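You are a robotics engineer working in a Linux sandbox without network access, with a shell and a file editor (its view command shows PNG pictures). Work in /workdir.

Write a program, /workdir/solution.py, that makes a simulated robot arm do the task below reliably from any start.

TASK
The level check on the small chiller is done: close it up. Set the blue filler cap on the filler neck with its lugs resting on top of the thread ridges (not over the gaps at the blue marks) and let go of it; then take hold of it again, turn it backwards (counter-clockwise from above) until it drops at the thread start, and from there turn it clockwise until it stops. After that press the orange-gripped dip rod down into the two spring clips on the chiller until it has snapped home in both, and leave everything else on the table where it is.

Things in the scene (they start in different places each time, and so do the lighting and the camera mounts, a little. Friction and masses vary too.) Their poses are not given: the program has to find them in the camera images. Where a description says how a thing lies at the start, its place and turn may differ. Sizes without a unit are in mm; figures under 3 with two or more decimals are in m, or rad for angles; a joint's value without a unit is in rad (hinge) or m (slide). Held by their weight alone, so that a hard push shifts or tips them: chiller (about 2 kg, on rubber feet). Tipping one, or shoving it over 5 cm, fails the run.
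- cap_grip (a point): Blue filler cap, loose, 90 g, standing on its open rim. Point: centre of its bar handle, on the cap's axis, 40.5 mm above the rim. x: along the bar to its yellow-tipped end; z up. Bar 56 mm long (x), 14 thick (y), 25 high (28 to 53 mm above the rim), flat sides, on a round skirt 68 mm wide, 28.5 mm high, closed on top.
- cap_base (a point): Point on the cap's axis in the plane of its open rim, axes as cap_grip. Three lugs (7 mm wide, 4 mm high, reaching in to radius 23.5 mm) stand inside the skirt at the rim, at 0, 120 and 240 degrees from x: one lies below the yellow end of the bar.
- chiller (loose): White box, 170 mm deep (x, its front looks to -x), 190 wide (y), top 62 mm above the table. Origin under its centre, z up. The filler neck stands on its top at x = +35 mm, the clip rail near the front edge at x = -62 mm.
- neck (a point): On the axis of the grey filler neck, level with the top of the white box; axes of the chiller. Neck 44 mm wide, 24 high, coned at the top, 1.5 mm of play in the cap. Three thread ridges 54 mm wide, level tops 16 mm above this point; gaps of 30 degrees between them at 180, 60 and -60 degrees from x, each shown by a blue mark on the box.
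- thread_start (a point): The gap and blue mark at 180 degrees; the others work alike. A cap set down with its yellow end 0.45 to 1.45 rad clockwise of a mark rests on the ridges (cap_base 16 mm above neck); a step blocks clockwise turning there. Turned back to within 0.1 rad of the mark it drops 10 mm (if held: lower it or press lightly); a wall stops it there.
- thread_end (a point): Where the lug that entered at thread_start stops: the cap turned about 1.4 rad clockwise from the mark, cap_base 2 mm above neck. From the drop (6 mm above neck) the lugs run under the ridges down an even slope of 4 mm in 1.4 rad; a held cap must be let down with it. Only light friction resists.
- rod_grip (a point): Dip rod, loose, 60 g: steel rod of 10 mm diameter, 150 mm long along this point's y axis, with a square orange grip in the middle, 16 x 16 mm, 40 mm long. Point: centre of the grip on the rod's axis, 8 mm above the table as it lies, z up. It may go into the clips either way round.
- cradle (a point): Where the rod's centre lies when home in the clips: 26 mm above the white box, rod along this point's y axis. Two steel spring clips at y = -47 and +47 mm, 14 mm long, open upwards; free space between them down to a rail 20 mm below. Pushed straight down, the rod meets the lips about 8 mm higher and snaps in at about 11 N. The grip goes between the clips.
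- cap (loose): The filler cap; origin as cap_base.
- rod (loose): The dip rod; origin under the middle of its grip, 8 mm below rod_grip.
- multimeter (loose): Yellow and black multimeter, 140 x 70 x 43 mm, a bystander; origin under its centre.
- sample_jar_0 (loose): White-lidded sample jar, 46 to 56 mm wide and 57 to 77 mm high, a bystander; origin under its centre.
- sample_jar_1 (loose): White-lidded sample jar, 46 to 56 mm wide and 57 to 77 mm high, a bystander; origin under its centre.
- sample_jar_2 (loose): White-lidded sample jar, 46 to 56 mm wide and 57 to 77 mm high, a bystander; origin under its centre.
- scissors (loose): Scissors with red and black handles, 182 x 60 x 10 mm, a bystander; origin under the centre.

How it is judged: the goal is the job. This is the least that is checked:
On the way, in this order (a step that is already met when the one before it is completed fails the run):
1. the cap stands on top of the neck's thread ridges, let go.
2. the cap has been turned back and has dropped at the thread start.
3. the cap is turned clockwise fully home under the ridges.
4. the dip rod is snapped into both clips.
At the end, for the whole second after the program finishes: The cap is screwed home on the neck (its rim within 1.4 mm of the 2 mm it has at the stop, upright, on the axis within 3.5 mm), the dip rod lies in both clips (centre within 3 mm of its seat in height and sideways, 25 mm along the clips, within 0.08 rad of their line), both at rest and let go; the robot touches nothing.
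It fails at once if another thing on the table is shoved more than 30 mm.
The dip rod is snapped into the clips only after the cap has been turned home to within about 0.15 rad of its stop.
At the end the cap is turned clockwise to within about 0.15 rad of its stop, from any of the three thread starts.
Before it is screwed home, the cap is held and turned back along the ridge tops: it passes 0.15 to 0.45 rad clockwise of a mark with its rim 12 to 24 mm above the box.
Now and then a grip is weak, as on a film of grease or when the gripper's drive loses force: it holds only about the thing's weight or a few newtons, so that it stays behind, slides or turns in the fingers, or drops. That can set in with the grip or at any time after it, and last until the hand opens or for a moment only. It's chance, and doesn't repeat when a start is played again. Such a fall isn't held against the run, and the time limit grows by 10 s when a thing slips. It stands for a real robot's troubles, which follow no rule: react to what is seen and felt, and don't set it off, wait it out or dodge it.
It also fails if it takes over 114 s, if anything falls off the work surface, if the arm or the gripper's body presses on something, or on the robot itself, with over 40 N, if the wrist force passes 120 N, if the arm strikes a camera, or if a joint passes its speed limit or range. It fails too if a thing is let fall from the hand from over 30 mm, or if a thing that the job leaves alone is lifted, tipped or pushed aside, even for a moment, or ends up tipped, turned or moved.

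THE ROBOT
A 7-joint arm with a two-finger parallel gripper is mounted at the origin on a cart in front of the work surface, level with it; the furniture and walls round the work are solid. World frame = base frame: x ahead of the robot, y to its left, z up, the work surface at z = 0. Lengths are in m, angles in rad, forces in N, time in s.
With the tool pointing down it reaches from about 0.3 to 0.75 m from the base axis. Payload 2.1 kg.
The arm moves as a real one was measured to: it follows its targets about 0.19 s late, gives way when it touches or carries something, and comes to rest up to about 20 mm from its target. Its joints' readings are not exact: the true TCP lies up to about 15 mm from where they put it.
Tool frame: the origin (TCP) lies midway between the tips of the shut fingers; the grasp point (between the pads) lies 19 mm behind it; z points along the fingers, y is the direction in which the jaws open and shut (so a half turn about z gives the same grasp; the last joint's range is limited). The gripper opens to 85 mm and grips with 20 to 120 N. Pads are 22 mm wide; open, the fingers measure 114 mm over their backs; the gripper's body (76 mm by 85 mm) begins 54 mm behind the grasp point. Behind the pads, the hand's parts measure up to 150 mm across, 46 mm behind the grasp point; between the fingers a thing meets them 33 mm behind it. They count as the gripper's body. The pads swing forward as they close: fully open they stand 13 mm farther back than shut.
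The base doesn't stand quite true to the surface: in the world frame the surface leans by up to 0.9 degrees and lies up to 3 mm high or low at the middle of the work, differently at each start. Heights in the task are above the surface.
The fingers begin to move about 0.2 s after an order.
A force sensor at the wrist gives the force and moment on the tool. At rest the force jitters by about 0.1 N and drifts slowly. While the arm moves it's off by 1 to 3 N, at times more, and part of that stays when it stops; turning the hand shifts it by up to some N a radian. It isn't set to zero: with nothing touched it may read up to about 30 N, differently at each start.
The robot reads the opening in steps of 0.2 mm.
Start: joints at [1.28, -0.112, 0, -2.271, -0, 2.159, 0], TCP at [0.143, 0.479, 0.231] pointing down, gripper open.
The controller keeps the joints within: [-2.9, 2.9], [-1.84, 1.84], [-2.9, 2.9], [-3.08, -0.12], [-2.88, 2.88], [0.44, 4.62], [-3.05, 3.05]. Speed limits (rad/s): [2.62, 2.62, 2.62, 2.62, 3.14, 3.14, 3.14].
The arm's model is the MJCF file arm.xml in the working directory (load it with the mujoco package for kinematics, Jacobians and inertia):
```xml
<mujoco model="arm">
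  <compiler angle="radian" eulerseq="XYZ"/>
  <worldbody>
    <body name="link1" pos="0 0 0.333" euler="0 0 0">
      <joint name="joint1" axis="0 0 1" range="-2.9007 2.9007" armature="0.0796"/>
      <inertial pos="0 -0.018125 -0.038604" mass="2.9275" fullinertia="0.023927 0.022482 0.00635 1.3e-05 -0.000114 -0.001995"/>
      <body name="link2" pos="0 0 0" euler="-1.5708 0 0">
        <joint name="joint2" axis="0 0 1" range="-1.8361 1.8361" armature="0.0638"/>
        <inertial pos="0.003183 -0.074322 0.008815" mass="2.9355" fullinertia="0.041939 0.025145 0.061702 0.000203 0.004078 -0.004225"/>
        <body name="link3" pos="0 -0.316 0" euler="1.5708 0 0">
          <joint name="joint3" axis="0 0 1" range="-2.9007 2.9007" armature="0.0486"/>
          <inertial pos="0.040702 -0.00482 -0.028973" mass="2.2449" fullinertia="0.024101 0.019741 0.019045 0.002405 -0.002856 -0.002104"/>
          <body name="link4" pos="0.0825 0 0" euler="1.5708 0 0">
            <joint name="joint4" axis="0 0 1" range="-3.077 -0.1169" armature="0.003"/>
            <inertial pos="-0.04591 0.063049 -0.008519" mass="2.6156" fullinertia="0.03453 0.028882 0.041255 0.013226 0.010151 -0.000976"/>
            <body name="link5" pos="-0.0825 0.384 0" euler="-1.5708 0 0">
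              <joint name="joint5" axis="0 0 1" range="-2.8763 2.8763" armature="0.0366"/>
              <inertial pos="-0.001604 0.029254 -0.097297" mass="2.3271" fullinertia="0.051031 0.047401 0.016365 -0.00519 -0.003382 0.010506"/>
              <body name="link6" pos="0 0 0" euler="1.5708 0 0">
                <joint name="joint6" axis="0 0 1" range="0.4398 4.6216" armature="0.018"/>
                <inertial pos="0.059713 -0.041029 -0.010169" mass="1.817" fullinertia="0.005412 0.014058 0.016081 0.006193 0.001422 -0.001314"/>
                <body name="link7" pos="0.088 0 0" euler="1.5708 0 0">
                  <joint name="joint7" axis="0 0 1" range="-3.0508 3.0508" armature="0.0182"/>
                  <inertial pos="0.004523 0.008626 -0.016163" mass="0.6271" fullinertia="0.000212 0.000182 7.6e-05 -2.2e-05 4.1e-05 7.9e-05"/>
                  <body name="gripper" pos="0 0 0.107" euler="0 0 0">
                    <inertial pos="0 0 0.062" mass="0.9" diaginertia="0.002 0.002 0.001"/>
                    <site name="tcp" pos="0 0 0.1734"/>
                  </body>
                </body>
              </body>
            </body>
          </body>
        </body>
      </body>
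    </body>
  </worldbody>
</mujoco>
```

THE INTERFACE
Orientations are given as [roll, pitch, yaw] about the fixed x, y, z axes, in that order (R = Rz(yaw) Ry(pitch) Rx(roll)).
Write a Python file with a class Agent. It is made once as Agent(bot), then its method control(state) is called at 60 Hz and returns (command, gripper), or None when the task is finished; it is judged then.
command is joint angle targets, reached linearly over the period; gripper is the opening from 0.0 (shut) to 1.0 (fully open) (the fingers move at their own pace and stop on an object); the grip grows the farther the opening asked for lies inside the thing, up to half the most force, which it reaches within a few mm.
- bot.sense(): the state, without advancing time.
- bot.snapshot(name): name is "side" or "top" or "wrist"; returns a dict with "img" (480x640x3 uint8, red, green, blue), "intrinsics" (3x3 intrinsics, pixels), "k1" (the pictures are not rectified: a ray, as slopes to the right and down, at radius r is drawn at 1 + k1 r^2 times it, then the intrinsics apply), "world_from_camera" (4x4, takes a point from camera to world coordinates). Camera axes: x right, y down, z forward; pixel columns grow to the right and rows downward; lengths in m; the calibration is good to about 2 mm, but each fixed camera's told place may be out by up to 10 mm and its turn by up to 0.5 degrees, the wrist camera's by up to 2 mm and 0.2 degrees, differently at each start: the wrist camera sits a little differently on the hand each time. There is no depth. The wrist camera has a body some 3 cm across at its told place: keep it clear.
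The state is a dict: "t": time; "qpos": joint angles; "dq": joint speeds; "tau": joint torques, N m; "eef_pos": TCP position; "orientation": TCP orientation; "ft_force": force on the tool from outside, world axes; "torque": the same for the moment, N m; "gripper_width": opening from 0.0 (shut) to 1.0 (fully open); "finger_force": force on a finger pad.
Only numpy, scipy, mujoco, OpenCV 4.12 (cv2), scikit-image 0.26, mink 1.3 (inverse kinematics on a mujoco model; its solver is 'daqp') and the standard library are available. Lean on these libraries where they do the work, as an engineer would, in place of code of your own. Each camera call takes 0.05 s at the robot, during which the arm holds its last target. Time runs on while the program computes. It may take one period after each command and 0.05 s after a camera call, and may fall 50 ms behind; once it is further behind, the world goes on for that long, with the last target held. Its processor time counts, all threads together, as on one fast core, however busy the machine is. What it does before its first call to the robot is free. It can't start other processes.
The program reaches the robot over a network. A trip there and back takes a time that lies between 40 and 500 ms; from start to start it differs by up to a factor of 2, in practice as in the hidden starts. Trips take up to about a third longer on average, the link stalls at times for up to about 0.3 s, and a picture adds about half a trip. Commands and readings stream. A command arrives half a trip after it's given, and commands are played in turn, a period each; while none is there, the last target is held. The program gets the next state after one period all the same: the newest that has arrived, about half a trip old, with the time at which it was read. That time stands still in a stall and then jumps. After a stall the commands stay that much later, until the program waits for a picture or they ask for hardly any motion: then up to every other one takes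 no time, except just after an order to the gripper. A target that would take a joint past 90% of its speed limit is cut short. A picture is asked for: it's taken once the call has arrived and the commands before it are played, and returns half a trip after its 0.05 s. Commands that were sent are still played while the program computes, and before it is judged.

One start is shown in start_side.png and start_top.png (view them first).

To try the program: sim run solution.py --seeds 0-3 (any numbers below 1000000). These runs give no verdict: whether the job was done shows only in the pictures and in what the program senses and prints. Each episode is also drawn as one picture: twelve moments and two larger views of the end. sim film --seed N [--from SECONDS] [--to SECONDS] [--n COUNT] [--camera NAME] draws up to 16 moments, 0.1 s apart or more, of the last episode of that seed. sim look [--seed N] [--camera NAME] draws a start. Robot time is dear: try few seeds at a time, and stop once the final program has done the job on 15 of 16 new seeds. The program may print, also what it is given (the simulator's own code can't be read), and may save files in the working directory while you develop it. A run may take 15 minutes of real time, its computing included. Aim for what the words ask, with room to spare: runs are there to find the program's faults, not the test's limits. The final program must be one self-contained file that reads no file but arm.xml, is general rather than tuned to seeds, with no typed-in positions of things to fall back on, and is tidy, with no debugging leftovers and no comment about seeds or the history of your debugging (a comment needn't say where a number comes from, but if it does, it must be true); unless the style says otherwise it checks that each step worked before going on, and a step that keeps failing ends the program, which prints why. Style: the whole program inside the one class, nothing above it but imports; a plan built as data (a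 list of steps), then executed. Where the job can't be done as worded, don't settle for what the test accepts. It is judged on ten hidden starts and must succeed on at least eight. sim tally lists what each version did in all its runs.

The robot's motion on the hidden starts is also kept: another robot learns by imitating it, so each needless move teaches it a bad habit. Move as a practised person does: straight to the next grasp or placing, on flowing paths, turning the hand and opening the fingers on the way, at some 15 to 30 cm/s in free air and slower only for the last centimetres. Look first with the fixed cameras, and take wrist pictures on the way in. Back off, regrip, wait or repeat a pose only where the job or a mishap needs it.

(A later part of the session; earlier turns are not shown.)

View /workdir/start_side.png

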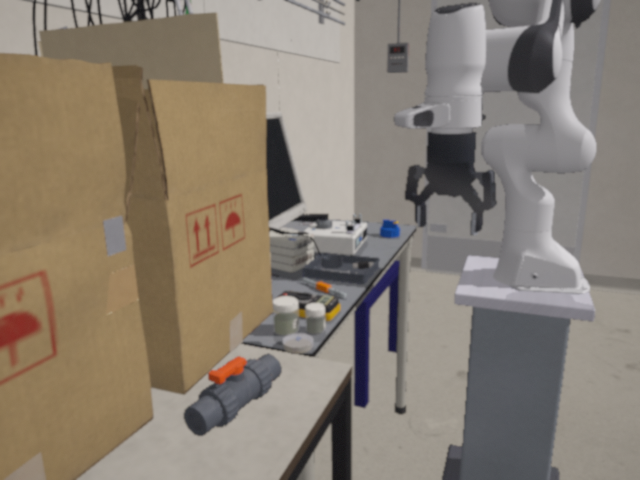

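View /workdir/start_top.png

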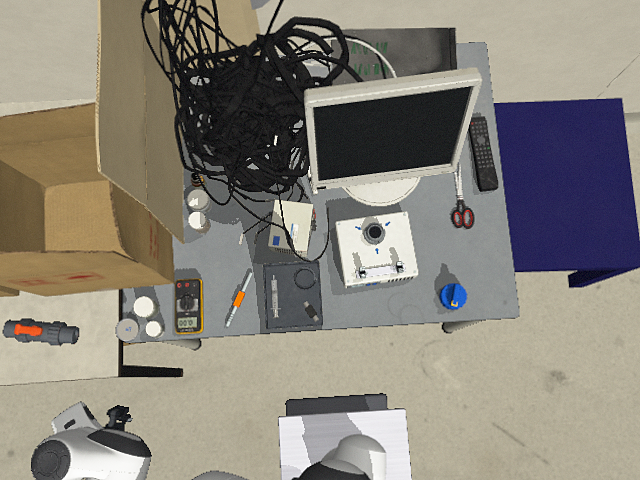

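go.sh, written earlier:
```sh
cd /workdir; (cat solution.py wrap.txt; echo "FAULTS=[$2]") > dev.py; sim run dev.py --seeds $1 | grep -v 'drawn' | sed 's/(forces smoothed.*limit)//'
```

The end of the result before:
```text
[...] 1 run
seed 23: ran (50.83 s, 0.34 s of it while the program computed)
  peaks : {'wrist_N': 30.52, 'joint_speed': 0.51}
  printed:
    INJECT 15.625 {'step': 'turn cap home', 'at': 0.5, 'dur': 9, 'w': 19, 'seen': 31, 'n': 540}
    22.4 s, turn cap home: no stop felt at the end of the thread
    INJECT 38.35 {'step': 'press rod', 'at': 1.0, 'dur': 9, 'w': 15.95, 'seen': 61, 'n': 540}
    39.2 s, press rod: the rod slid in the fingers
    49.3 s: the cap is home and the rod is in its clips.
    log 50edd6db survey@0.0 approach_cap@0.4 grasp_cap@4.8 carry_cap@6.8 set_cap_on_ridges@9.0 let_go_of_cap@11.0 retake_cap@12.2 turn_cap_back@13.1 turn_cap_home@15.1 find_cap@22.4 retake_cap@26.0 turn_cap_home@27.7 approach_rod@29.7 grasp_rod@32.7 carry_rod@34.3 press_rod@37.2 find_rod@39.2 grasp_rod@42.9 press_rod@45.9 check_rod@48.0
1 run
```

```bash
cd /workdir && wc -l solution.py && sed -n 1,420p solution.py
```

```bash
cd /workdir && sed -n 420,800p solution.py
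```

```bash
cd /workdir && sed -n '800,$p' solution.py; cat go.sh; cat wrap.txt
```

```text
1020 solution.py
from collections import Counter, deque, namedtuple
from itertools import combinations, product

import cv2
import mink
import mujoco
import numpy as np
from scipy.optimize import least_squares
from scipy.spatial.transform import Rotation


class Agent:
    """Screws the filler cap onto the chiller, then presses the dip rod into its clips.

    Frames are 4x4 matrices with z up, the hand's included (origin at the TCP, x as the tool's).
    The cap's frame is cap_base, the chiller's is neck, the rod's is the centre of its grip with
    x along the rod. A pose is a frame written as [x, y, z, lean about x, lean about y, yaw].
    Actions are generators that yield one command a period.
    """

    class Mishap(Exception):
        """A step did not have the effect it should."""

    Step = namedtuple("Step", "name action on_mishap")
    # parts: vertices of convex pieces; spread: principal deviations of its coloured patch seen
    # from above; doubt: largest lean that a picture may show falsely; rest: height of its frame
    # on the table; grasp, view: heights of the TCP above its frame.
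    Thing = namedtuple("Thing", "name parts spread doubt rest width opening weight grasp view")

    RATE = 60
    TRIES = 4

    # The arm's joint and flange impedance, friction and unbalanced load, fitted to logged moves.
    JOINT_STIFFNESS = np.array([40, 30, 50, 25, 35, 25, 10.0])
    JOINT_DAMPING = np.array([4, 6, 5, 5, 3, 2, 1.0])
    FLANGE_STIFFNESS = np.array([400, 400, 400, 15, 15, 15.0])
    FLANGE_DAMPING = np.array([37, 37, 37, 2, 2, 2.0])
    FRICTION = np.array([0.92, 1.18, 0.78, 0.92, 0.81, 0.73, 0.53])
    TORQUE_BIAS = np.array([-0.29, -0.08, 0.12, -0.46, -0.06, -0.35, 0.0])
    HAND_LOAD, HAND_LOAD_AT = 2.85, np.array([-0.047, -0.022, 0.0])
    # True joint angles less their readings, fitted to wrist pictures taken from many poses.
    JOINT_OFFSETS = np.array([0, -0.007, 0, -0.01, 0.003, -0.009, -0.025])
    STROKE = 0.085
    WRIST_TURN = 2.85
    FLIP = np.diag([1.0, -1, -1, 1])   # between the tool's frame and the hand's

    FAST, BRISK, SLOW = 0.26, 0.16, 0.04
    FREE_TURN, SCREW_TURN, LEAN_SPEED = 1.5, 0.8, 0.5
    BLEND = 29                  # periods over which one leg of a path flows into the next
    CARRY_HEIGHT = 0.16

    # Fixed furniture to keep off, and the parts that stick out sideways from the wrist.
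    CARTON_CORNER = np.array([0.495, 0.405])
    MONITOR_X = 0.73
    BASE_CLEARANCE = 0.40
    WRIST_BULGES = np.array([[-0.085, 0.02, 0], [0.075, -0.05, 0], [0.05, -0.075, 0]])

    BOX_TOP = 0.062
    BOX_CENTRE, BOX_HALF = np.array([-0.035, 0, 0]), np.array([0.085, 0.095, 0])
    MARK_ANGLES = np.radians([180, 60, -60])
    MARK_RADIUS = 0.0441
    CRADLE = np.array([-0.097, 0.0, 0.026])
    ON_RIDGES, DROPPED, HOME = 0.016, 0.006, 0.002
    SET_ANGLE, THREAD_ANGLE = 0.8, 1.4
    LIP_HEIGHT = 0.008

    def __init__(self, bot):
        cv2.setNumThreads(1)
        self.bot = bot
        self.model = mujoco.MjModel.from_xml_path("arm.xml")
        self.arm = mink.Configuration(self.model)      # where the path has the arm
        self.sensed = mink.Configuration(self.model)   # where the readings have it
        self.tcp_task = mink.FrameTask("tcp", "site", position_cost=1.0, orientation_cost=1.0)
        self.elbow_task = mink.PostureTask(self.model, cost=[0, 0, 1, 0, 0, 0, 0])
        self.window = np.hanning(self.BLEND + 2)[1:-1] / ((self.BLEND + 1) / 2)

        skirt = np.vstack([self._ring(0.0327, z, 48) for z in (0.0, 0.028)])  # between its ribs
        bar = self._box((-0.028, 0.028), (-0.007, 0.007), (0.028, 0.0525))
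        ball = np.vstack([self._ring(np.cos(up), np.sin(up), 8) for up in np.linspace(-1.57, 1.57, 9)])
        core = self._box((-0.018, 0.018), (-0.006, 0.006), (-0.006, 0.006))
        grip = np.vstack([corner + 0.002 * ball for corner in core])  # its edges are rounded
        self.steel_ends = [np.vstack([self._ring(0.005, sign * x, 16) for x in (0.02, 0.075)])[:, ::-1]
                           for sign in (1, -1)]
        self.cap = self.Thing("cap", [skirt, bar], spread=(0.018, 0.017), doubt=0.13, rest=0.0,
                              width=0.014, opening=0.040, weight=0.9, grasp=0.034, view=0.15)
        self.rod = self.Thing("rod", [grip], spread=(0.012, 0.0052), doubt=0.08, rest=0.008,
                              width=0.016, opening=0.032, weight=0.6, grasp=-0.0045, view=0.085)

        self.where = {}         # latest frames of "cap", "rod" and "chiller"
        self.first_lay = {}     # frames in which the loose things were found, with room round them
        self.held = None
        self.in_hand = None     # frame of the held thing in the hand's frame
        self.mark = None        # angle of the mark whose thread start is used
        self.thread_entered = False
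        self.disturbed = set()  # things that may no longer lie flat on the table
        self.rod_wedged = False
        self.shaft_tried = None
        self.opening = self.STROKE
        self.goal = np.zeros(7)  # unsmoothed pose and downward press
        self.trail = deque(maxlen=self.BLEND)
        self.joint_speed = np.zeros(7)
        self.state = None
        self.commands = self._execute(*self._plan())

    def control(self, state):
        self.state = state
        return next(self.commands, None)

    # ---------------------------------------------------------------- plan

    def _plan(self):
        """The job's steps in order, and the steps that only a mishap leads to."""
        cap, rod, step = self.cap, self.rod, self.Step
        job = [
            step("survey", self._survey, "survey"),
            step("approach cap", lambda: self._approach(cap), "find cap"),
            step("grasp cap", lambda: self._grasp(cap), "find cap"),
            step("carry cap", self._carry_cap, "find cap"),
            step("set cap on ridges", self._set_cap, "find cap"),
            step("let go of cap", self._let_go_of_cap, "find cap"),
            step("retake cap", self._retake_cap, "find cap"),
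            step("turn cap back", self._turn_back, "find cap"),
            step("turn cap home", self._turn_home, "find cap"),
            step("approach rod", lambda: self._approach(rod), "find rod"),
            step("grasp rod", self._grasp_rod, "find rod"),
            step("carry rod", self._carry_rod, "find rod"),
            step("press rod", self._press_rod, "find rod"),
            step("check rod", self._check_rod, "find rod"),
        ]
        recovery = [
            step("find cap", self._recover_cap, "find cap"),
            step("find rod", self._recover_rod, "find rod"),
            step("pull rod clear", self._pull_rod_clear, "find rod"),
        ]
        return job, recovery

    def _execute(self, job, recovery):
        """Runs the steps; an action may return the name of the step to go on with."""
        steps = {step.name: step for step in job + recovery}
        following = {a.name: b.name for a, b in zip(job, job[1:])}
        mishaps = Counter()
        self._resync()
        name = job[0].name
        while name:
            try:
                name = (yield from steps[name].action()) or following.get(name)
            except self.Mishap as mishap:
                print(f"{self.state['t']:.1f} s, {name}: {mishap}")
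                mishaps[name] += 1
                if mishaps[name] == self.TRIES:
                    print(f"Giving up: '{name}' failed {self.TRIES} times.")
                    yield from self._halt()
                    return
                name = steps[name].on_mishap
        print(f"{self.state['t']:.1f} s: the cap is home and the rod is in its clips.")

    def _require(self, condition, otherwise):
        if not condition:
            raise self.Mishap(otherwise)

    # ---------------------------------------------------------------- steps: looking and picking

    def _survey(self):
        shot = self._picture("top")
        self.where["chiller"] = self._spot_chiller(shot)
        for thing in (self.cap, self.rod):
            self.where[thing.name] = self._spot(shot, thing)
        yield from self._hold(1)

    def _approach(self, thing):
        """Moves over a loose thing, fingers ready, and measures it with the wrist camera."""
        expected = self.where[thing.name]
        view = self._pose(self._shift(expected, (0, 0, thing.view), self._grasp_turn(thing)))
        view[3:5] = 0
        view[:2] = self._keep_off(view[:2], self.CARTON_CORNER, 0.115)
        self.opening = thing.opening
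        yield from self._travel(view)
        shot = self._picture("wrist")
        self._measure(shot, thing, self._spot(shot, thing, expected[:3, 3], within=0.06))
        if thing is self.cap and not self.disturbed:
            # The top camera's error is much the same all over the table.
            for other in ("chiller", "rod"):
                self.where[other][:2, 3] += self.where["cap"][:2, 3] - expected[:2, 3]

    def _grasp_rod(self):
        if self.rod_wedged:
            return "pull rod clear"
        self.rod_wedged = "rod" in self.disturbed   # holds until the grasp has worked
        yield from self._grasp(self.rod)
        self.rod_wedged = False
        if self._rod_over_seat():
            return "press rod"

    def _grasp(self, thing, along=0.0):
        """Goes down over the thing and grips it; one that has fallen is felt for slowly."""
        hand = self._shift(self.where[thing.name], (along, 0, thing.grasp), self._grasp_turn(thing))
        hand = self._shift(hand, roll=self._lean_off_chiller(hand))
        first_lay = self.first_lay.setdefault(thing.name, self.where[thing.name])
        careful = np.linalg.norm((self.where[thing.name] - first_lay)[:3, 3]) > 0.02
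        above, close, grasp = (self._pose(self._shift(hand, (0, 0, height)))
                               for height in (0.06 if careful else 0.035, 0.012, 0))
        self.opening = thing.opening
        idle = self.state["ft_force"][2]

        def blocked():
            return self.state["ft_force"][2] - idle > 6

        if abs(above[5] - self.goal[5]) > 0.4:
            yield from self._go(np.r_[above[:2], self.goal[2], above[3:]], self.BRISK)
        yield from self._go(above, self.BRISK)
        yield from self._go(close, 0.03 if careful else 0.1, until=blocked)
        yield from self._go(grasp, self.SLOW, until=blocked)
        self._require(np.allclose(self.goal[:6], grasp), "something is in the way of the hand")
        yield from self._close_on(thing)

    def _close_on(self, thing):
        """Closes the fingers as the hand comes to rest; a weak grip is taken again once."""
        yield from self._hold(self.BLEND // 2)
        for second_try in (False, True):
            if second_try:
                self.opening = thing.opening
                yield from self._wait_for(lambda: self._opening() > thing.width + 0.005)
            self.opening = 0.0
            yield from self._hold(self.BLEND // 2)
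            yield from self._wait_for(lambda: self._opening() < thing.width + 0.001)
            yield from self._wait_for(self._firm, timeout=0.2)
            if self._firm():
                break
        self._require(self._firm() and abs(self._opening() - thing.width) < 0.004,
                      f"no firm grip: fingers {self._opening() * 1000:.1f} mm apart, "
                      f"{self.state['finger_force']:.0f} N")
        self._resync()
        self.held = thing
        seen = self._pose(np.linalg.inv(self._hand()) @ self.where[thing.name])
        self.in_hand = self._frame([seen[0], 0, seen[2], 0, 0, np.pi * round(seen[5] / np.pi)])

    def _release(self):
        """Takes the load off what is held, then opens the fingers."""
        self._resync()
        self.goal[6] = 0.0
        yield from self._hold(self.BLEND // 2)
        self.where[self.held.name] = self._hand() @ self.in_hand
        self.opening, self.held = self.held.opening, None
        yield from self._hold(self.RATE // 2)

    # ---------------------------------------------------------------- steps: the cap

    def _carry_cap(self):
        """Brings the cap to just short of the neck, where the camera sees both."""
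        offset = self._pose(self.in_hand)[5]
        view = min(self._neck_views(self.goal, offset), key=lambda option: option[0])[1]
        self.goal[6] = -self.cap.weight
        yield from self._travel(view)
        shot = self._picture("wrist")
        self._measure_in_hand(shot)
        self.where["chiller"] = self._find_marks(shot)
        self._measure_chiller(shot)

    def _set_cap(self):
        yaw = self._in_chiller(self._hand() @ self.in_hand)[5] + self.SET_ANGLE
        self.mark = self.MARK_ANGLES[np.cos(self.MARK_ANGLES - yaw).argmax()]
        seat = self._hand_for_cap(self.ON_RIDGES, -self.SET_ANGLE)
        idle = self.state["ft_force"][2]
        yield from self._go(self._raised(seat, 0.026), self.BRISK)
        yield from self._go(self._raised(seat, 0.012), self.SLOW)
        yield from self._go(self._raised(seat, -0.002), 0.025, press=2.5)
        seated = yield from self._wait_for(
            lambda: self.state["ft_force"][2] - idle > 2 and self._still()
            and self._hand()[2, 3] < seat[2] + 0.005, timeout=2.0)
        self._require(seated, "the cap did not come to rest on the ridges")

    def _let_go_of_cap(self):
        yield from self._release()
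        shot = self._picture("wrist")
        self._require(self._opening() > self.cap.width + 0.01, "the fingers did not open")
        self.where["cap"] = self._fit(shot, self.cap, self.where["cap"], lean=0.01, turn=0.003)
        cap = self._in_chiller(self.where["cap"])
        self._require(np.hypot(*cap[:2]) < 0.005 and abs(cap[2] - self.ON_RIDGES) < 0.005,
                      "the cap is not standing on the ridges")

    def _retake_cap(self):
        upright = self._levelled(np.linalg.inv(self.where["chiller"]) @ self.where["cap"])
        self.where["cap"] = self.where["chiller"] @ upright
        hand = self._pose(self._shift(self.where["cap"], (0, 0, self.cap.grasp), self._retake_turn()))
        off = np.abs(hand - self.goal[:6])
        if off[2] > 0.02:
            yield from self._go(self._raised(hand, 0.035), self.BRISK)
        if off[:3].max() > 0.003 or off[3:].max() > 0.06:
            yield from self._go(hand, 0.06)
        yield from self._close_on(self.cap)
        if self.thread_entered and upright[2, 3] < (self.ON_RIDGES + self.DROPPED) / 2:
            return "turn cap home"

    def _turn_back(self):
        """Turns the cap back along the ridge tops to the mark and lets it down the gap."""
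        top = self._hand()[2, 3]
        fall = self.ON_RIDGES - self.DROPPED
        at_mark = self._turned_to(0.02)
        yield from self._go(at_mark, self.SLOW, self.SCREW_TURN, press=1.5)
        yield from self._hold(self.BLEND // 4)
        self.thread_entered = True
        yield from self._go(self._raised(at_mark, -fall), 0.025, press=2.0)
        dropped = yield from self._wait_for(
            lambda: top - self._hand()[2, 3] > 0.8 * fall and self._still(), timeout=2.0)
        self._require(dropped, "the cap did not drop at the thread start")
        self._resync()

    def _turn_home(self):
        """Turns the cap down the thread until the stop is felt."""
        idle = self.state["torque"][2]
        left = self._cap_angle() + self.THREAD_ANGLE
        end = self._raised(self._turned_to(-self.THREAD_ANGLE),
                           (self.HOME - self.DROPPED) * left / self.THREAD_ANGLE)

        def at_stop():
            nonlocal idle
            if self._cap_angle() > 0.1 - self.THREAD_ANGLE:
                idle = self.state["torque"][2]  # the sensor's zero moves as the hand turns
            return self.state["torque"][2] - idle > 0.15 and self._still()

        if left > 0.1:
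            yield from self._go(end + [0, 0, 0, 0, 0, 0.08], self.SLOW, self.SCREW_TURN, press=2.0)
        for extra in (0.045, 0.08, 0.115):
            yield from self._go(end - [0, 0, 0, 0, 0, extra], self.SLOW, 0.25, press=2.0)
            if (yield from self._wait_for(at_stop)):
                break
        self._require(at_stop(), "no stop felt at the end of the thread")
        self._require(self._opening() < self.cap.width + 0.0015, "the cap turned in the fingers")
        height = self._in_chiller(self._hand() @ self.in_hand)[2]
        self._require(height < self.HOME + 0.006, "the cap is not under the ridges")
        yield from self._release()

    def _cap_angle(self):
        """How far the held cap's yellow end is counter-clockwise of the chosen mark."""
        return self._wrap(self._in_chiller(self._hand() @ self.in_hand)[5] - self.mark)

    def _turned_to(self, angle):
        """The hand's pose once the held cap has been turned about its axis to that angle."""
        cap = self._shift(self._hand() @ self.in_hand, turn=angle - self._cap_angle())
        return self._pose(cap @ np.linalg.inv(self.in_hand))

    def _hand_for_cap(self, height, angle):
        cap = self._shift(self.where["chiller"], (0, 0, height), self.mark + angle)
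        return self._pose(cap @ np.linalg.inv(self.in_hand))

    def _retake_turn(self):
        """0 or a half turn from the cap's x axis, whichever is nearer the hand's yaw."""
        return np.pi * round((self.goal[5] - self._pose(self.where["cap"])[5]) / np.pi)

    # ---------------------------------------------------------------- steps: the rod

    def _carry_rod(self):
        view = min(self._cradle_views(self.goal), key=lambda option: option[0])[1]
        self.goal[6] = -self.rod.weight
        yield from self._travel(view)
        shot = self._picture("wrist")
        self._measure_in_hand(shot)
        self._measure_chiller(shot)

    def _press_rod(self):
        """Presses until the rod bears clearly more than the clips' lips can."""
        seat = self._hand_for_rod()
        idle = self.state["ft_force"][2]

        def height():
            return self._hand()[2, 3] - seat[2]

        def home():
            return self.state["ft_force"][2] - idle > 15 and self._still() and abs(height()) < 0.005

        if self.goal[2] > seat[2] + 0.03:
            yield from self._go(self._raised(seat, 0.025), self.BRISK)
        yield from self._go(self._raised(seat, self.LIP_HEIGHT), self.SLOW)
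        self._require(self._firm(), "the grip is too weak to press with")
        for press in (19.0, 26.0):
            yield from self._go(seat, 0.009, press=press)
            yield from self._wait_for(lambda: home() or height() < -0.007)
            self._require(height() > -0.007, "the rod slid in the fingers")
            if home():
                break
        self._require(home(), "the rod did not snap in")
        yield from self._release()

    def _check_rod(self):
        yield from self._go(self._raised(self.goal[:6], 0.05), self.BRISK)
        yield from self._settle()
        shot = self._picture("wrist")
        self._measure_chiller(shot)
        self.where["rod"] = self._fit(shot, self.rod, self.where["rod"], lean=0.005)
        self._require(self._rod_over_seat(0.0035), "the rod is not home in the clips")

    def _hand_for_rod(self):
        along = self._in_chiller(self._hand() @ self.in_hand)[5]
        rod = self._shift(self.where["chiller"], self.CRADLE, np.copysign(np.pi / 2, np.sin(along)))
        return self._pose(rod @ np.linalg.inv(self.in_hand))

    def _rod_over_seat(self, height=0.014):
        """Whether the rod lies along the clips, at most that high above its seat."""
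        rod = self._in_chiller(self.where["rod"])
        across, along, up = rod[:3] - self.CRADLE
        return (abs(across) < 0.004 and abs(along) < 0.018 and -0.008 < up < height
                and abs(np.cos(rod[5])) < 0.08)

    # ---------------------------------------------------------------- steps: recovery

    def _recover_cap(self):
        """Looks where the cap is now and names the step that fits."""
        close_by = yield from self._find_again(self.cap)
        cap = self._in_chiller(self.where["cap"])
        on_neck = np.hypot(*cap[:2]) < 0.005 and np.hypot(*cap[3:5]) < 0.1
        if on_neck and self.thread_entered and cap[2] < (self.ON_RIDGES + self.DROPPED) / 2:
            return "retake cap"
        to_marks = (self.MARK_ANGLES - cap[5]) % (2 * np.pi)
        if on_neck and abs(cap[2] - self.ON_RIDGES) < 0.004 and to_marks.min() < 1.5 and (
                self.thread_entered or to_marks.min() > 0.45):
            self.mark = self.MARK_ANGLES[to_marks.argmin()]
            return "retake cap"
        return "grasp cap" if close_by else "approach cap"

    def _recover_rod(self):
```

```text
    def _recover_rod(self):
        close_by = yield from self._find_again(self.rod)
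        return "grasp rod" if close_by else "approach rod"

    def _pull_rod_clear(self):
        """Takes a rod whose grip cannot be reached by its shaft, and lays it where it first lay."""
        ends = self._transform(self.where["rod"], np.array([[0.05, 0, 0], [-0.05, 0, 0]]))
        avoid = self.where["chiller"][:3, 3] if self.shaft_tried is None else self.shaft_tried
        end = np.linalg.norm(ends - avoid, axis=1).argmax()
        self.shaft_tried = ends[end]
        yield from self._grasp(self.rod._replace(width=0.01, opening=0.026), (0.05, -0.05)[end])
        self.rod_wedged, self.shaft_tried = False, None
        yield from self._put_back()
        return "approach rod"

    def _find_again(self, thing):
        """Frees the hand and finds the thing; tells whether it was seen from close by."""
        if self.held:
            yield from self._put_back()
        self.disturbed.add(thing.name)
        self.opening = thing.opening
        if self._opening() > thing.width / 2:
            yield from self._hold(self.RATE // 2)
        last = self.where[thing.name][:3, 3]
        # Standing a little past it keeps the fingers out of the way of the camera.
        place = last[:2] + 0.02 * np.array([np.cos(self.goal[5]), np.sin(self.goal[5])])
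        view = np.r_[self._keep_off(place, self.CARTON_CORNER, 0.115), 0.18, 0, 0, self.goal[5]]
        yield from self._travel(view)
        shot = self._picture("wrist")
        try:
            rough = self._spot(shot, thing, last, within=0.25)
        except self.Mishap:
            yield from self._go(np.r_[0.33 * self._unit(view[:2]), 0.28, view[3:]], self.FAST)
            yield from self._settle()
            self.where[thing.name] = self._spot(self._picture("top"), thing)
            return False
        self.where[thing.name] = rough
        self._measure(shot, thing, rough)
        away = view[:3] - self.where[thing.name][:3, 3]
        return np.linalg.norm(away[:2]) < 0.05 and away[2] < thing.view + 0.04

    def _put_back(self):
        """Lets go of the held thing: where it is if the chiller carries it, else where it lay."""
        yield from self._halt()
        thing = self.held
        at = self._in_chiller(self._hand() @ self.in_hand)[:3]
        if thing is self.cap:
            carried = np.hypot(*at[:2]) < 0.01 and at[2] < self.ON_RIDGES + 0.006
        else:
            carried = np.linalg.norm(at - self.CRADLE) < 0.02
        if not carried:
            lay = self._pose(self.first_lay[thing.name])
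            options = [self._pose(self._shift(self._frame([*lay[:5], yaw]), -self.in_hand[:3, 3]), yaw)
                       for yaw in self._yaws(lay[5], np.pi, lay)]
            down = min(options, key=lambda pose: abs(pose[5] - self.goal[5]) + self._crowding(pose))
            idle = self.state["ft_force"][2]
            self.goal[6] = -thing.weight
            yield from self._travel(self._raised(down, 0.03), stop=False)
            yield from self._go(down, 0.025, until=lambda: (
                self._hand()[2, 3] < down[2] + 0.03 and self.state["ft_force"][2] - idle > 5))
            yield from self._halt()
        yield from self._release()

    # ---------------------------------------------------------------- choosing hand poses

    def _yaws(self, yaw, period, place, margin=0.0):
        """Yaws equal to the given one up to the period, that the wrist can reach at that place."""
        azimuth = np.arctan2(place[1], place[0])
        yaws = azimuth + (yaw - azimuth) % period + period * np.arange(-3, 3)
        return yaws[np.abs(yaws - azimuth) < self.WRIST_TURN - margin]

    def _crowding(self, pose):
        """Cost of bringing the wrist's bulges near the carton or the monitor."""
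        bulges = self._transform(self._frame(pose), self.WRIST_BULGES)[:, :2]
        to_carton = np.linalg.norm(np.maximum(self.CARTON_CORNER - bulges, 0), axis=1)
        room = min(to_carton.min(), self.MONITOR_X - bulges[:, 0].max())
        return 300 * max(0.0, 0.03 - room)

    def _neck_views(self, start, offset):
        """(cost, pose) of each place from which to go in to the neck, camera leading.

        offset is the yaw of the cap in the hand.
        """
        neck = self._pose(self.where["chiller"])
        options = []
        for yaw in self._yaws(neck[5] + np.pi - self.SET_ANGLE - offset, 2 * np.pi / 3, neck, 0.9):
            place = neck[:2] + 0.082 * np.array([np.cos(yaw), np.sin(yaw)])
            view = np.r_[place, self.CARRY_HEIGHT, 0, 0, yaw]
            cost = abs(yaw - start[5]) + 20 * np.linalg.norm(place - start[:2])
            options.append((cost + self._crowding(view), view))
        return options

    def _cradle_views(self, start):
        cradle = self._pose(self._shift(self.where["chiller"], self.CRADLE, np.pi / 2))
        return [(abs(yaw - start[5]), np.r_[cradle[:2], self.CARRY_HEIGHT, 0, 0, yaw])
                for yaw in self._yaws(cradle[5], np.pi, cradle)]

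    def _grasp_turn(self, thing):
        """Half turns from the thing's x axis to the hand's that make the shortest safe job."""
        pose = self._pose(self.where[thing.name])

        def cost(yaw):
            hand = np.r_[pose[:3], 0, 0, yaw]
            later = (self._neck_views(hand, pose[5] - yaw) if thing is self.cap
                     else self._cradle_views(hand))
            return (1.5 * abs(yaw - self.goal[5]) + self._crowding(hand)
                    + 0.5 * min(option[0] for option in later))

        return min(self._yaws(pose[5], np.pi, pose), key=cost) - pose[5]

    def _lean_off_chiller(self, hand):
        """Roll that keeps the finger joints off the chiller when grasping low beside it."""
        joints = self._box((-0.02, 0.02), (-0.052, 0.052), (0.05,))
        at = self._transform(np.linalg.inv(self.where["chiller"]) @ hand, joints)
        room = (np.abs(at - self.BOX_CENTRE) - self.BOX_HALF)[:, :2].max(axis=1)
        if at[:, 2].min() > 0.012:
            return 0.0
        return np.sign(joints[room.argmin(), 1]) * np.clip((0.004 - room.min()) / 0.055, 0, 0.2)

    # ---------------------------------------------------------------- motion

    def _travel(self, pose, stop=True):
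        """Goes up, across above everything on the table, and down to the pose."""
        start = self.goal[:6].copy()
        span = np.linalg.norm(pose[:2] - start[:2])
        if span > 0.03:
            if start[2] < self.CARRY_HEIGHT - 0.015:
                start[2:5] = self.CARRY_HEIGHT, 0, 0
                yield from self._go(start, self.FAST)
            over = pose.copy()
            if pose[2] < self.CARRY_HEIGHT - 0.015:
                over[:2] += (start[:2] - pose[:2]) * min(0.04 / span, 0.5)
                over[2] = self.CARRY_HEIGHT
            for share in np.linspace(0, 1, 9)[1:]:
                via = start + (over - start) * share
                for post, room in ((np.zeros(2), self.BASE_CLEARANCE), (self.CARTON_CORNER, 0.14)):
                    ends = [np.linalg.norm(end[:2] - post) for end in (start, over)]
                    via[:2] = self._keep_off(via[:2], post, min(room, *ends))
                yield from self._go(via, self.FAST)
        yield from self._go(pose, self.FAST)
        if stop:
            yield from self._settle()

    def _go(self, pose, speed, turn_speed=FREE_TURN, press=None, until=lambda: False):
        """Runs the goal straight to the pose; the smoothing joins it to the legs around it."""
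        start = self.goal.copy()
        change = np.r_[pose, start[6] if press is None else press] - start
        duration = max(np.linalg.norm(change[:3]) / speed, np.hypot(*change[3:5]) / self.LEAN_SPEED,
                       abs(change[5]) / turn_speed)
        periods = max(1, round(duration * self.RATE))
        for period in range(1, periods + 1):
            if until():
                return
            self.goal = start + change * period / periods
            yield from self._hold(1)

    def _hold(self, periods):
        """Streams commands for the present goal, watching the grip."""
        for _ in range(periods):
            self.trail.append(self.goal.copy())
            yield self._joint_targets(self.window @ self.trail), self.opening / self.STROKE
            self._watch_grip()

    def _watch_grip(self):
        if self.held and self._opening() < self.held.width / 2:
            thing, self.held, self.goal[6] = self.held, None, 0.0
            self.where[thing.name] = self._hand() @ self.in_hand
            self.where[thing.name][2, 3] = thing.rest
            raise self.Mishap(f"the {thing.name} slipped from the fingers")

    def _settle(self):
        yield from self._hold(self.BLEND)

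    def _halt(self):
        """Comes to rest and waits until the readings show it."""
        yield from self._hold(self.BLEND + self.RATE * 2 // 3)
        yield from self._wait_for(self._still)

    def _wait_for(self, condition, timeout=1.6):
        """Holds until the readings meet the condition; False if they don't in time."""
        deadline = self.state["t"] + timeout
        while not condition():
            if self.state["t"] > deadline:
                return False
            yield from self._hold(1)
        return True

    def _resync(self):
        """Restarts the path from where the resting arm is, dropping any strain but the press."""
        joints = self.state["qpos"] + self.JOINT_OFFSETS
        self.arm.update(joints)
        self.elbow_task.set_target(joints)
        self.joint_speed = np.zeros(7)
        self.goal[:6] = self._pose(self._hand(), near_yaw=joints[0] - joints[6])
        presses = [past[6] for past in self.trail] or [0.0] * self.BLEND
        self.trail.extend(np.r_[self.goal[:6], press] for press in presses)

    def _joint_targets(self, reference):
        """Targets at which the arm's springs supply the torque that following the path takes."""
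        hand = self._frame(reference[:6])
        self.tcp_task.set_target(mink.SE3.from_matrix(hand @ self.FLIP))
        step = mink.solve_ik(self.arm, [self.tcp_task, self.elbow_task], 1.0, "daqp", 1e-9,
                             limits=[])
        self.arm.integrate_inplace(step, 1.0)
        speed = step * self.RATE
        acceleration = (speed - self.joint_speed) * self.RATE
        self.joint_speed = speed

        data, flange = self.arm.data, self.model.body("gripper").id
        jacobian, inertial = np.zeros((6, 7)), np.zeros(7)
        mujoco.mj_jacBody(self.model, data, jacobian[:3], jacobian[3:], flange)
        mujoco.mj_makeM(self.model, data)
        mujoco.mj_mulM(self.model, data, inertial, acceleration)
        lift, push = np.array([0, 0, self.HAND_LOAD]), np.array([0, 0, -reference[6]])
        moment = (np.cross(hand[:3, :3] @ self.HAND_LOAD_AT, lift)
                  + np.cross(hand[:3, 3] - data.xpos[flange], push))
        stiffness = np.diag(self.JOINT_STIFFNESS) + jacobian.T * self.FLANGE_STIFFNESS @ jacobian
        damping = np.diag(self.JOINT_DAMPING) + jacobian.T * self.FLANGE_DAMPING @ jacobian
        torque = (inertial + damping @ speed + self.FRICTION * np.tanh(speed / 0.004)
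                  + self.TORQUE_BIAS + jacobian.T @ np.r_[lift + push, moment])
        return self.arm.q - self.JOINT_OFFSETS + np.linalg.solve(stiffness, torque)

    # ---------------------------------------------------------------- readings

    def _hand(self, offsets=JOINT_OFFSETS):
        self.sensed.update(self.state["qpos"] + offsets)
        return self.sensed.get_transform_frame_to_world("tcp", "site").as_matrix() @ self.FLIP

    def _opening(self):
        return self.state["gripper_width"] * self.STROKE

    def _firm(self):
        return self.state["finger_force"] > 25

    def _still(self):
        return np.abs(self.state["dq"]).max() < 0.015

    def _picture(self, camera):
        """A snapshot, with colour measures that change little between light and shadow."""
        shot = dict(self.bot.snapshot(camera))
        self.state = self.bot.sense()
        self._resync()
        self._watch_grip()
        red, green, blue = cv2.split(cv2.GaussianBlur(shot["img"].astype(np.float32), (0, 0), 0.7))
        total = red + green + blue + 30
        shot["light"] = np.log(total)
        shot["cap"], shot["rod"] = blue - red, (red - blue) / total
        cap_hue, rod_hue = green - red > 0.08 * (blue - red), green - blue > 0.15 * (red - blue)
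        # The first mask copes with glare, the second with a tinted background.
        shot["masks"] = {"cap": [cap_hue & (blue - red > least * total) for least in (0.065, 0.13)],
                         "rod": [rod_hue & (red - blue > least * total) for least in (0.17, 0.25)]}
        shot["yellow"] = (np.minimum(red, green) - blue) / total
        shot["clear"] = np.ones(total.shape, np.uint8)
        if camera == "wrist":
            mount = np.linalg.inv(self._hand(offsets=0)) @ shot["world_from_camera"]
            shot["world_from_camera"] = self._hand() @ mount
            self._cover(shot["clear"], shot, self._hand(), self._finger_parts())
        return shot

    # ---------------------------------------------------------------- vision: finding

    def _spot_chiller(self, shot):
        """Rough frame of the chiller: best match of its plan in the rectified top picture."""
        cell = 0.004
        x, y = np.meshgrid(np.arange(0.25, 0.8, cell), np.arange(-0.6, 0.6, cell), indexing="ij")
        pixels = self._project(shot, np.dstack([x, y, np.full_like(x, self.BOX_TOP)]))
        plan = self._sample(np.exp(shot["light"]), pixels)
        u, v = np.mgrid[-36:37, -36:37] * cell
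        best = (-np.inf,)
        for yaw in np.arange(-1.2, 1.21, 0.06):
            a, b = u * np.cos(yaw) + v * np.sin(yaw), v * np.cos(yaw) - u * np.sin(yaw)
            outside = np.maximum(abs(a) - 0.085, abs(b) - 0.095)
            from_neck = np.hypot(a - 0.035, b)
            regions = [(-0.012 < outside) & (outside < 0), (0 < outside) & (outside < 0.012),
                       (0.03 < from_neck) & (from_neck < 0.045), from_neck < 0.02]
            kernel = sum(sign * area / area.sum() for sign, area in zip((1, -1, 0.5, -0.5), regions))
            score = cv2.filter2D(plan, -1, kernel)
            at = np.unravel_index(score.argmax(), score.shape)
            best = max(best, (score[at], x[at], y[at], yaw))
        self._require(best[0] > 0.15 * np.median(plan), "the chiller is not to be seen")
        return self._shift(self._frame([*best[1:3], self.BOX_TOP, 0, 0, best[3]]), (0.035, 0, 0))

    def _patches(self, shot, mask, height, least):
        """Connected patches of a mask: their pixels' places on a level plane, and covariance."""
        count, labels, stats, _ = cv2.connectedComponentsWithStats(mask.astype(np.uint8))
        for label in range(1, count):
            left, top, width, rows, area = stats[label]
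            if least <= area < 40000:
                inside = labels[top:top + rows, left:left + width] == label
                pixels = np.argwhere(inside)[::1 + area // 1500, ::-1] + [left, top]
                places = self._onto_level(shot, pixels, height)
                yield places, np.cov(places[:, :2].T)

    def _spot(self, shot, thing, near=None, within=np.inf):
        """Rough frame of a thing, from the patch of its colour that has most nearly its shape."""
        height = thing.rest if near is None else near[2]
        above = np.array([0, 0, 0.025 if thing is self.cap else 0.004])
        camera = shot["world_from_camera"][:3, 3]
        best = (1.0, None)
        mask = shot["masks"][thing.name][-1]
        for places, covariance in self._patches(shot, mask, height + above[2], 30):
            centre = places.mean(axis=0)
            variances, axes = np.linalg.eigh(covariance)
            excess = np.log(np.sqrt(variances[::-1] + 1e-9) / thing.spread)
            misfit = np.abs(excess).sum()
            if near is not None and thing.name in self.disturbed and excess.mean() > 0:
                # Having fallen on something, it lies as much nearer as it looks larger.
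                centre = camera + (centre - camera) / np.exp(excess.mean())
            away = 0.0 if near is None else np.linalg.norm(centre[:2] - near[:2])
            if misfit < best[0] and away < within and 0.3 < np.hypot(*centre[:2]) < 0.78:
                best = (misfit, np.r_[centre - above, 0, 0, np.arctan2(*axes[::-1, 1])])
        self._require(best[1] is not None, f"the {thing.name} is not to be seen")
        frame = self._frame(best[1])
        return self._aim_at_yellow(shot, frame) if thing is self.cap else frame

    def _aim_at_yellow(self, shot, frame):
        """The cap's frame turned about its axis to point at the yellow end of the bar."""
        ring = np.vstack([self._ring(radius, 0.048, 180) for radius in np.arange(0.02, 0.031, 0.002)])
        yellow = self._sample(shot["yellow"], self._project(shot, self._transform(frame, ring[None])))[0]
        floor = (max(np.median(yellow), min(0, yellow.max() - 0.1)) + yellow.max()) / 2
        near_peak = self._unit(ring[:, :2]) @ self._unit(ring[yellow.argmax(), :2]) > 0.6
        towards = (np.maximum(yellow - floor, 0) * near_peak) @ ring
        return self._shift(frame, turn=np.arctan2(towards[1], towards[0]))

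    def _find_marks(self, shot):
        """Frame of the chiller from the three blue marks round the bare neck."""
        rough = self._pose(self.where["chiller"])
        patches = self._patches(shot, shot["masks"]["cap"][0], rough[2], 40)
        spots = [places.mean(axis=0) for places, covariance in patches if covariance.trace() < 1e-4]
        spots = [spot for spot in spots if np.linalg.norm(spot - rough[:3]) < 0.085]
        camera = shot["world_from_camera"][:3, 3]
        for triple in map(np.array, combinations(spots, 3)):
            centre = triple.mean(axis=0)
            arms = (triple - centre) @ [1, 1j, 0]
            radii = np.abs(arms)
            if np.ptp(radii) < 0.004 and abs(radii.mean() / self.MARK_RADIUS - 1) < 0.15:
                turn = np.angle(-np.sum((arms * np.exp(-1j * rough[5])) ** 3)) / 3
                centre = camera + (centre - camera) * self.MARK_RADIUS / radii.mean()
                return self._frame([*centre, 0, 0, rough[5] + turn])
        raise self.Mishap("the marks round the neck are not to be seen")

    # ---------------------------------------------------------------- vision: measuring

    def _measure(self, shot, thing, frame):
        """Refines the rough frame of a loose thing in a wrist picture."""
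        if thing.name in self.disturbed:
            frame = self._fit(shot, thing, frame, lean=0.5, shift=0.03)
        if self._lean(frame) < thing.doubt:
            frame = self._fit(shot, thing, self._levelled(frame), lean=0.003)
        elif thing is self.rod:  # the fingers square up its roll
            frame = self._shift(frame, roll=-np.arctan2(frame[2, 1], frame[2, 2]))
        self.where[thing.name] = self._aim_at_yellow(shot, frame) if thing is self.cap else frame
        if thing is self.cap and thing.name in self.disturbed:
            self._require(self._lean(frame) < 0.6 and self._yellow_on_top(shot),
                          "the cap has toppled, and this program cannot right it")

    def _yellow_on_top(self, shot):
        tip = self._box(np.arange(0.016, 0.0305, 0.001), np.arange(-0.009, 0.0095, 0.001), [0.05])
        pixels = self._project(shot, self._transform(self.where["cap"], tip[None]))
        return np.mean(self._sample(shot["yellow"], pixels) > 0.1) > 0.12

    def _measure_in_hand(self, shot):
        """Measures how the thing sits between the pads, which fix its roll and yaw."""
        thing, hand = self.held, self._hand()
        expected = hand @ self.in_hand
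        frame = self._fit(shot, thing, expected, lean=0.5, roll=0.003, turn=0.003)
        if self._lean(np.linalg.inv(hand) @ frame) < thing.doubt:
            frame = self._fit(shot, thing, expected, lean=0.005, roll=0.003, turn=0.003)
        self.where[thing.name], self.in_hand = frame, np.linalg.inv(hand) @ frame
        self._require(np.linalg.norm(frame[:3, 3] - expected[:3, 3]) < 0.008
                      and self._lean(self.in_hand) < 0.3, f"the {thing.name} has slid in the fingers")

    def _fit(self, shot, thing, frame, lean, roll=None, turn=0.1, shift=0.01):
        """Fits the thing's silhouette to its coloured outline; the rest are expected changes."""
        towards_camera = (np.linalg.inv(frame) @ shot["world_from_camera"])[0, 3]
        in_front = [end for end in self.steel_ends
                    if thing is self.rod and towards_camera / end[0, 0] > 1]

        def distances(frame):
            def outside(part):
                return self._outside_hull(self._project(shot, self._transform(frame, part)), edges)
```

```text
                return self._outside_hull(self._project(shot, self._transform(frame, part)), edges)
            return np.max([np.min([outside(part) for part in thing.parts], axis=0)]
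                          + [-outside(part) for part in in_front], axis=0)

        best, best_share = None, 0.55
        for mask in shot["masks"][thing.name]:
            edges = self._outline(shot, thing, frame, mask)
            if len(edges) < 20 or best_share > 0.85:
                continue
            fitted = frame
            for tolerance in (3.0, 0.5):
                fitted = self._solve(distances, fitted, [shift, shift, shift, roll or lean, lean, turn],
                                     tolerance)
            share = np.mean(np.abs(distances(fitted)) < 2.5)
            if share > best_share:
                best, best_share = fitted, share
        self._require(best is not None, f"no outline in sight fits the {thing.name}")
        return best

    def _outline(self, shot, thing, frame, mask):
        """Sub-pixel points on the unhidden outline of the mask's patch at the thing."""
        middle = tuple(self._project(shot, self._transform(frame, thing.parts[0])).mean(axis=0))
        outlines = [outline for outline in cv2.findContours(
            mask.astype(np.uint8), cv2.RETR_EXTERNAL, cv2.CHAIN_APPROX_NONE)[0] if len(outline) > 50]
        if not outlines:
            return []
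        outline = max(outlines, key=lambda points: cv2.pointPolygonTest(points, middle, True))
        outline = outline[:, 0].astype(float)
        normals = self._normals(np.roll(outline, -3, axis=0) - np.roll(outline, 3, axis=0))
        edges, _ = self._snap(shot[thing.name], outline, normals, 2.5)
        beyond = edges[:, None] + np.arange(5, 18, 2)[:, None] * normals[:, None]
        outermost = self._sample(mask.astype(np.float32), beyond).max(axis=1) < 0.5
        return edges[outermost & self._is_clear(shot["clear"], edges)][::2]

    def _measure_chiller(self, shot):
        """Refines the chiller's frame on the edges of its marks, its bore and its top."""
        points, outward, kinds = self._chiller_edges()
        fields = {"mark": (shot["cap"], 8.0), "bore": (-shot["light"], 0.06),
                  "top": (shot["light"], 0.04)}
        frame = self.where["chiller"]
        pixels = self._project(shot, self._transform(frame, points))
        along = self._transform(frame, points + 1e-4 * np.cross([0, 0, 1], outward))
        normals = self._normals(self._project(shot, along) - pixels)
        clear = shot["clear"].copy()
        for name, parts in (("cap", self.cap.parts), ("rod", self.rod.parts + self.steel_ends)):
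            if np.linalg.norm(self.where[name][:2, 3] - frame[:2, 3]) < 0.15:
                self._cover(clear, shot, self.where[name], parts)
        in_sight = self._is_clear(clear, pixels)

        shifts = self._box(*2 * [np.arange(-0.015, 0.0151, 0.0015)], [0])
        shifted = self._project(shot, self._transform(frame, points + shifts[:, None]))
        score = 0
        for kind, (field, least) in fields.items():
            falls = self._sample(field, shifted - 1.5 * normals) - self._sample(field, shifted + 1.5 * normals)
            score += np.clip(falls / least, 0, 4)[:, in_sight & (kinds == kind)].sum(axis=1)
        frame = self._shift(frame, shifts[score.argmax()])

        def distances(frame):
            offsets = self._project(shot, self._transform(frame, points)) - edges
            return np.sum(offsets * normals, axis=1)[usable]

        for reach, tolerance in ((4.0, 1.2), (2.5, 0.4)):
            edges = self._project(shot, self._transform(frame, points))
            usable = in_sight & self._is_clear(shot["clear"], edges)
            for kind, (field, least) in fields.items():
                rows = kinds == kind
                edges[rows], falls = self._snap(field, edges[rows], normals[rows], reach)
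                usable[rows] &= falls > least
            frame = self._solve(distances, frame, [0.004, 0.004, 0.004, 0.01, 0.01, 0.02], tolerance)
        self._require(np.sum(np.abs(distances(frame)) < 1.0) > 25, "the chiller is not where expected")
        self.where["chiller"] = frame

    def _chiller_edges(self):
        """Points on the chiller's visible edges, their outward directions and their kinds."""
        edges = [(0.016 * way + [0, 0, 0.024], way, "bore") for way in self._ring(1, 0, 30)]
        for angle in self.MARK_ANGLES:
            # A mark is a round head with a tail that points away from the neck.
            out = np.array([np.cos(angle), np.sin(angle), 0])
            side = np.cross([0, 0, 1], out)
            edges += [(0.0414 * out + 0.004 * way, way, "mark") for way in self._ring(1, 0, 12)
                      if way @ out < 0.6]
            edges += [(radius * out + sign * 0.002 * side, sign * side, "mark")
                      for radius, sign in product((0.047, 0.0485, 0.05), (1, -1))]
            edges += [(0.0524 * out + sign * 0.0006 * side, out, "mark") for sign in (1, -1)]
        centre = self.BOX_CENTRE - [0, 0, 0.0042]
        for sign, along in product((1, -1), np.linspace(-0.85, 0.85, 18)):
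            edges.append((centre + self.BOX_HALF * [sign, along, 0], [sign, 0, 0], "top"))
            edges.append((centre + self.BOX_HALF * [along, sign, 0], [0, sign, 0], "top"))
        return map(np.array, zip(*edges))

    def _solve(self, distances, frame, expected, tolerance):
        """The frame near the given one that makes the pixel distances least, outliers aside."""
        def moved(change):
            return frame @ self._frame(change * expected)

        def residuals(change):
            errors = distances(moved(change)) / tolerance
            return np.r_[np.sign(errors) * np.sqrt(np.log1p(errors ** 2)), change]

        return moved(least_squares(residuals, np.zeros(6), method="lm", ftol=1e-4, max_nfev=100).x)

    @staticmethod
    def _sample(field, pixels):
        return cv2.remap(field, pixels.astype(np.float32), None, cv2.INTER_CUBIC)

    def _snap(self, field, pixels, normals, reach):
        """Where along each normal the field falls most steeply, and by how much in a pixel."""
        steps = np.arange(-reach - 0.5, reach + 0.6, 0.25)
        profiles = self._sample(field, pixels[:, None] + steps[:, None] * normals[:, None])
        falls = profiles[:, :-4] - profiles[:, 4:]
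        return pixels + steps[falls.argmax(axis=1) + 2, None] * normals, falls.max(axis=1)

    def _finger_parts(self):
        """Convex pieces, in the hand's frame, that contain the fingers at their present opening."""
        inner = self._opening() / 2
        tip = 0.013 * (self._opening() / self.STROKE) ** 2
        finger = [self._box((-0.01, 0.011), (inner, inner + 0.008), (tip, tip + 0.038)),
                  self._box((-0.012, 0.012), (inner + 0.006, inner + 0.015), (tip + 0.019, tip + 0.05)),
                  self._box((-0.016, 0.016), (inner + 0.003, inner + 0.034), (tip + 0.04, 0.09))]
        palm = self._box((-0.011, 0.036), (-0.07, 0.07), (0.075, 0.09))
        return finger + [part * [1, -1, 1] for part in finger] + [palm]

    def _cover(self, clear, shot, frame, parts):
        """Clears, in the mask, the pixels at and just round convex parts."""
        for part in parts:
            hull = cv2.convexHull(self._project(shot, self._transform(frame, part)).astype(np.int32))
            cv2.fillConvexPoly(clear, hull, 0)
            cv2.polylines(clear, [hull], True, 0, 11)

    @staticmethod
    def _is_clear(clear, pixels):
        inner = np.all((pixels > 4) & (pixels < np.subtract(clear.shape[::-1], 5)), axis=1)
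        column, row = np.where(inner[:, None], pixels, 0).round().astype(int).T
        return inner & (clear[row, column] > 0)

    # ---------------------------------------------------------------- geometry

    @staticmethod
    def _project(shot, points):
        camera, intrinsics = shot["world_from_camera"], shot["intrinsics"]
        local = (points - camera[:3, 3]) @ camera[:3, :3]
        slopes = local[..., :2] / local[..., 2:]
        slopes = slopes * (1 + shot["k1"] * np.sum(slopes ** 2, axis=-1, keepdims=True))
        return slopes * intrinsics.diagonal()[:2] + intrinsics[:2, 2]

    @staticmethod
    def _onto_level(shot, pixels, height):
        camera = shot["world_from_camera"]
        slopes = cv2.undistortPoints(pixels[:, None].astype(float), shot["intrinsics"],
                                     np.array([shot["k1"], 0, 0, 0]))[:, 0]
        rays = np.c_[slopes, np.ones(len(slopes))] @ camera[:3, :3].T
        return camera[:3, 3] + rays * (height - camera[2, 3]) / rays[:, 2:]

    def _outside_hull(self, vertices, points):
        """Signed distances of points from the convex hull of the vertices, all in the image."""
        hull = vertices[cv2.convexHull(vertices.astype(np.float32), returnPoints=False)[:, 0]]
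        normals = self._normals(hull - np.roll(hull, -1, axis=0))
        return (points @ normals.T - np.sum(hull * normals, axis=1)).max(axis=1)

    @staticmethod
    def _frame(pose):
        frame = np.eye(4)
        lean, yaw = Rotation.from_rotvec([[pose[3], pose[4], 0], [0, 0, pose[5]]]).as_matrix()
        frame[:3, :3], frame[:3, 3] = lean @ yaw, pose[:3]
        return frame

    def _pose(self, frame, near_yaw=None):
        """The frame as a pose, its yaw within a half turn of near_yaw (by default the hand's)."""
        near_yaw = self.goal[5] if near_yaw is None else near_yaw
        axis = np.cross([0, 0, 1], frame[:3, 2])
        lean = self._unit(axis) * np.arctan2(np.linalg.norm(axis), frame[2, 2])
        x_axis = Rotation.from_rotvec(-lean).apply(frame[:3, 0])
        yaw = near_yaw + self._wrap(np.arctan2(x_axis[1], x_axis[0]) - near_yaw)
        return np.r_[frame[:3, 3], lean[:2], yaw]

    def _levelled(self, frame):
        return self._frame(self._pose(frame) * [1, 1, 1, 0, 0, 1])

    @staticmethod
    def _lean(frame):
        return np.arccos(np.clip(frame[2, 2], -1, 1))

    def _in_chiller(self, frame):
        return self._pose(np.linalg.inv(self.where["chiller"]) @ frame)

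    def _shift(self, frame, by=(0, 0, 0), turn=0.0, roll=0.0):
        """The frame moved along its own axes and then turned."""
        return frame @ self._frame([*by, roll, 0, turn])

    @staticmethod
    def _raised(pose, height):
        return pose + [0, 0, height, 0, 0, 0]

    def _keep_off(self, place, post, room):
        offset = place - post
        return post + self._unit(offset) * max(np.linalg.norm(offset), room)

    @staticmethod
    def _transform(frame, points):
        return points @ frame[:3, :3].T + frame[:3, 3]

    @staticmethod
    def _unit(vectors):
        return vectors / (np.linalg.norm(vectors, axis=-1, keepdims=True) + 1e-12)

    def _normals(self, tangents):
        """Outward normals of an outline that runs counter-clockwise in the image."""
        return self._unit(tangents[:, ::-1] * [-1, 1])

    @staticmethod
    def _wrap(angle):
        return (angle + np.pi) % (2 * np.pi) - np.pi

    @staticmethod
    def _ring(radius, height, count):
        angles = np.arange(count) * 2 * np.pi / count
        return np.c_[radius * np.cos(angles), radius * np.sin(angles), np.full(count, height)]

    @staticmethod
    def _box(xs, ys, zs):
        return np.array(list(product(xs, ys, zs)))
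cd /workdir; (cat solution.py wrap.txt; echo "FAULTS=[$2]") > dev.py; sim run dev.py --seeds $1 | grep -v 'drawn' | sed 's/(forces smoothed.*limit)//'


import pickle, traceback, zlib
Base = Agent
class Agent(Base):
    def __init__(s, bot):
        s.log=[]; s.pics=[]; s.ev=[]; s.cur=''; s.saved=False
        np.set_printoptions(precision=4,suppress=True,linewidth=200)
        super().__init__(bot)
    def _plan(s):
        def w(st):
            def act():
                s.cur=st.name; s.ev.append((s.state['t'],st.name))
                return st.action()
            return st._replace(action=act)
        return [[w(x) for x in l] for l in super()._plan()]
    def _picture(s,c):
        sh=super()._picture(c)
        s.pics.append(dict({k:sh[k] for k in ('img','intrinsics','k1','world_from_camera')},st=dict(s.state),step=s.cur,cam=c,before={k:v.copy() for k,v in s.where.items()},in_hand=s.in_hand,goal=s.goal.copy()))
        return sh
    def dump(s):
        key='%08x'%zlib.crc32(np.round(s.pics[0]['world_from_camera'],4).tobytes())
        pickle.dump((s.log,s.pics,s.ev),open('d/r_%s.pkl'%key,'wb')); return key
    def control(s,st):
        n=len(s.pics)
        if not s.log and False: pass
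        try: c=super().control(st)
        except Exception: traceback.print_exc(); print(traceback.format_exc()); c=None
        for p in s.pics[n:]: p['after']={k:v.copy() for k,v in s.where.items()}; p['in_hand2']=s.in_hand
        if c is None:
            print('log',s.dump(),' '.join('%s@%.1f'%(n.replace(' ','_'),t) for t,n in s.ev)); return None
        c=s.inject(c)
        s.log.append((dict(s.state),c[0],c[1],s.window@s.trail,s.cur,s.held.name if s.held else ''))
        return c
    def inject(s,c):
        for f in FAULTS:
            if 'n' not in f and s.cur==f['step']:
                f['seen']=f.get('seen',0)+1
                if f['seen']>f['at']*60: f['n']=int(f['dur']*60); print('INJECT',s.state['t'],f)
            if f.get('n',0)>0:
                f['n']-=1
                if c[1]>0: f['n']=0
                else: c=(c[0],f['w']/85)
        return c
```

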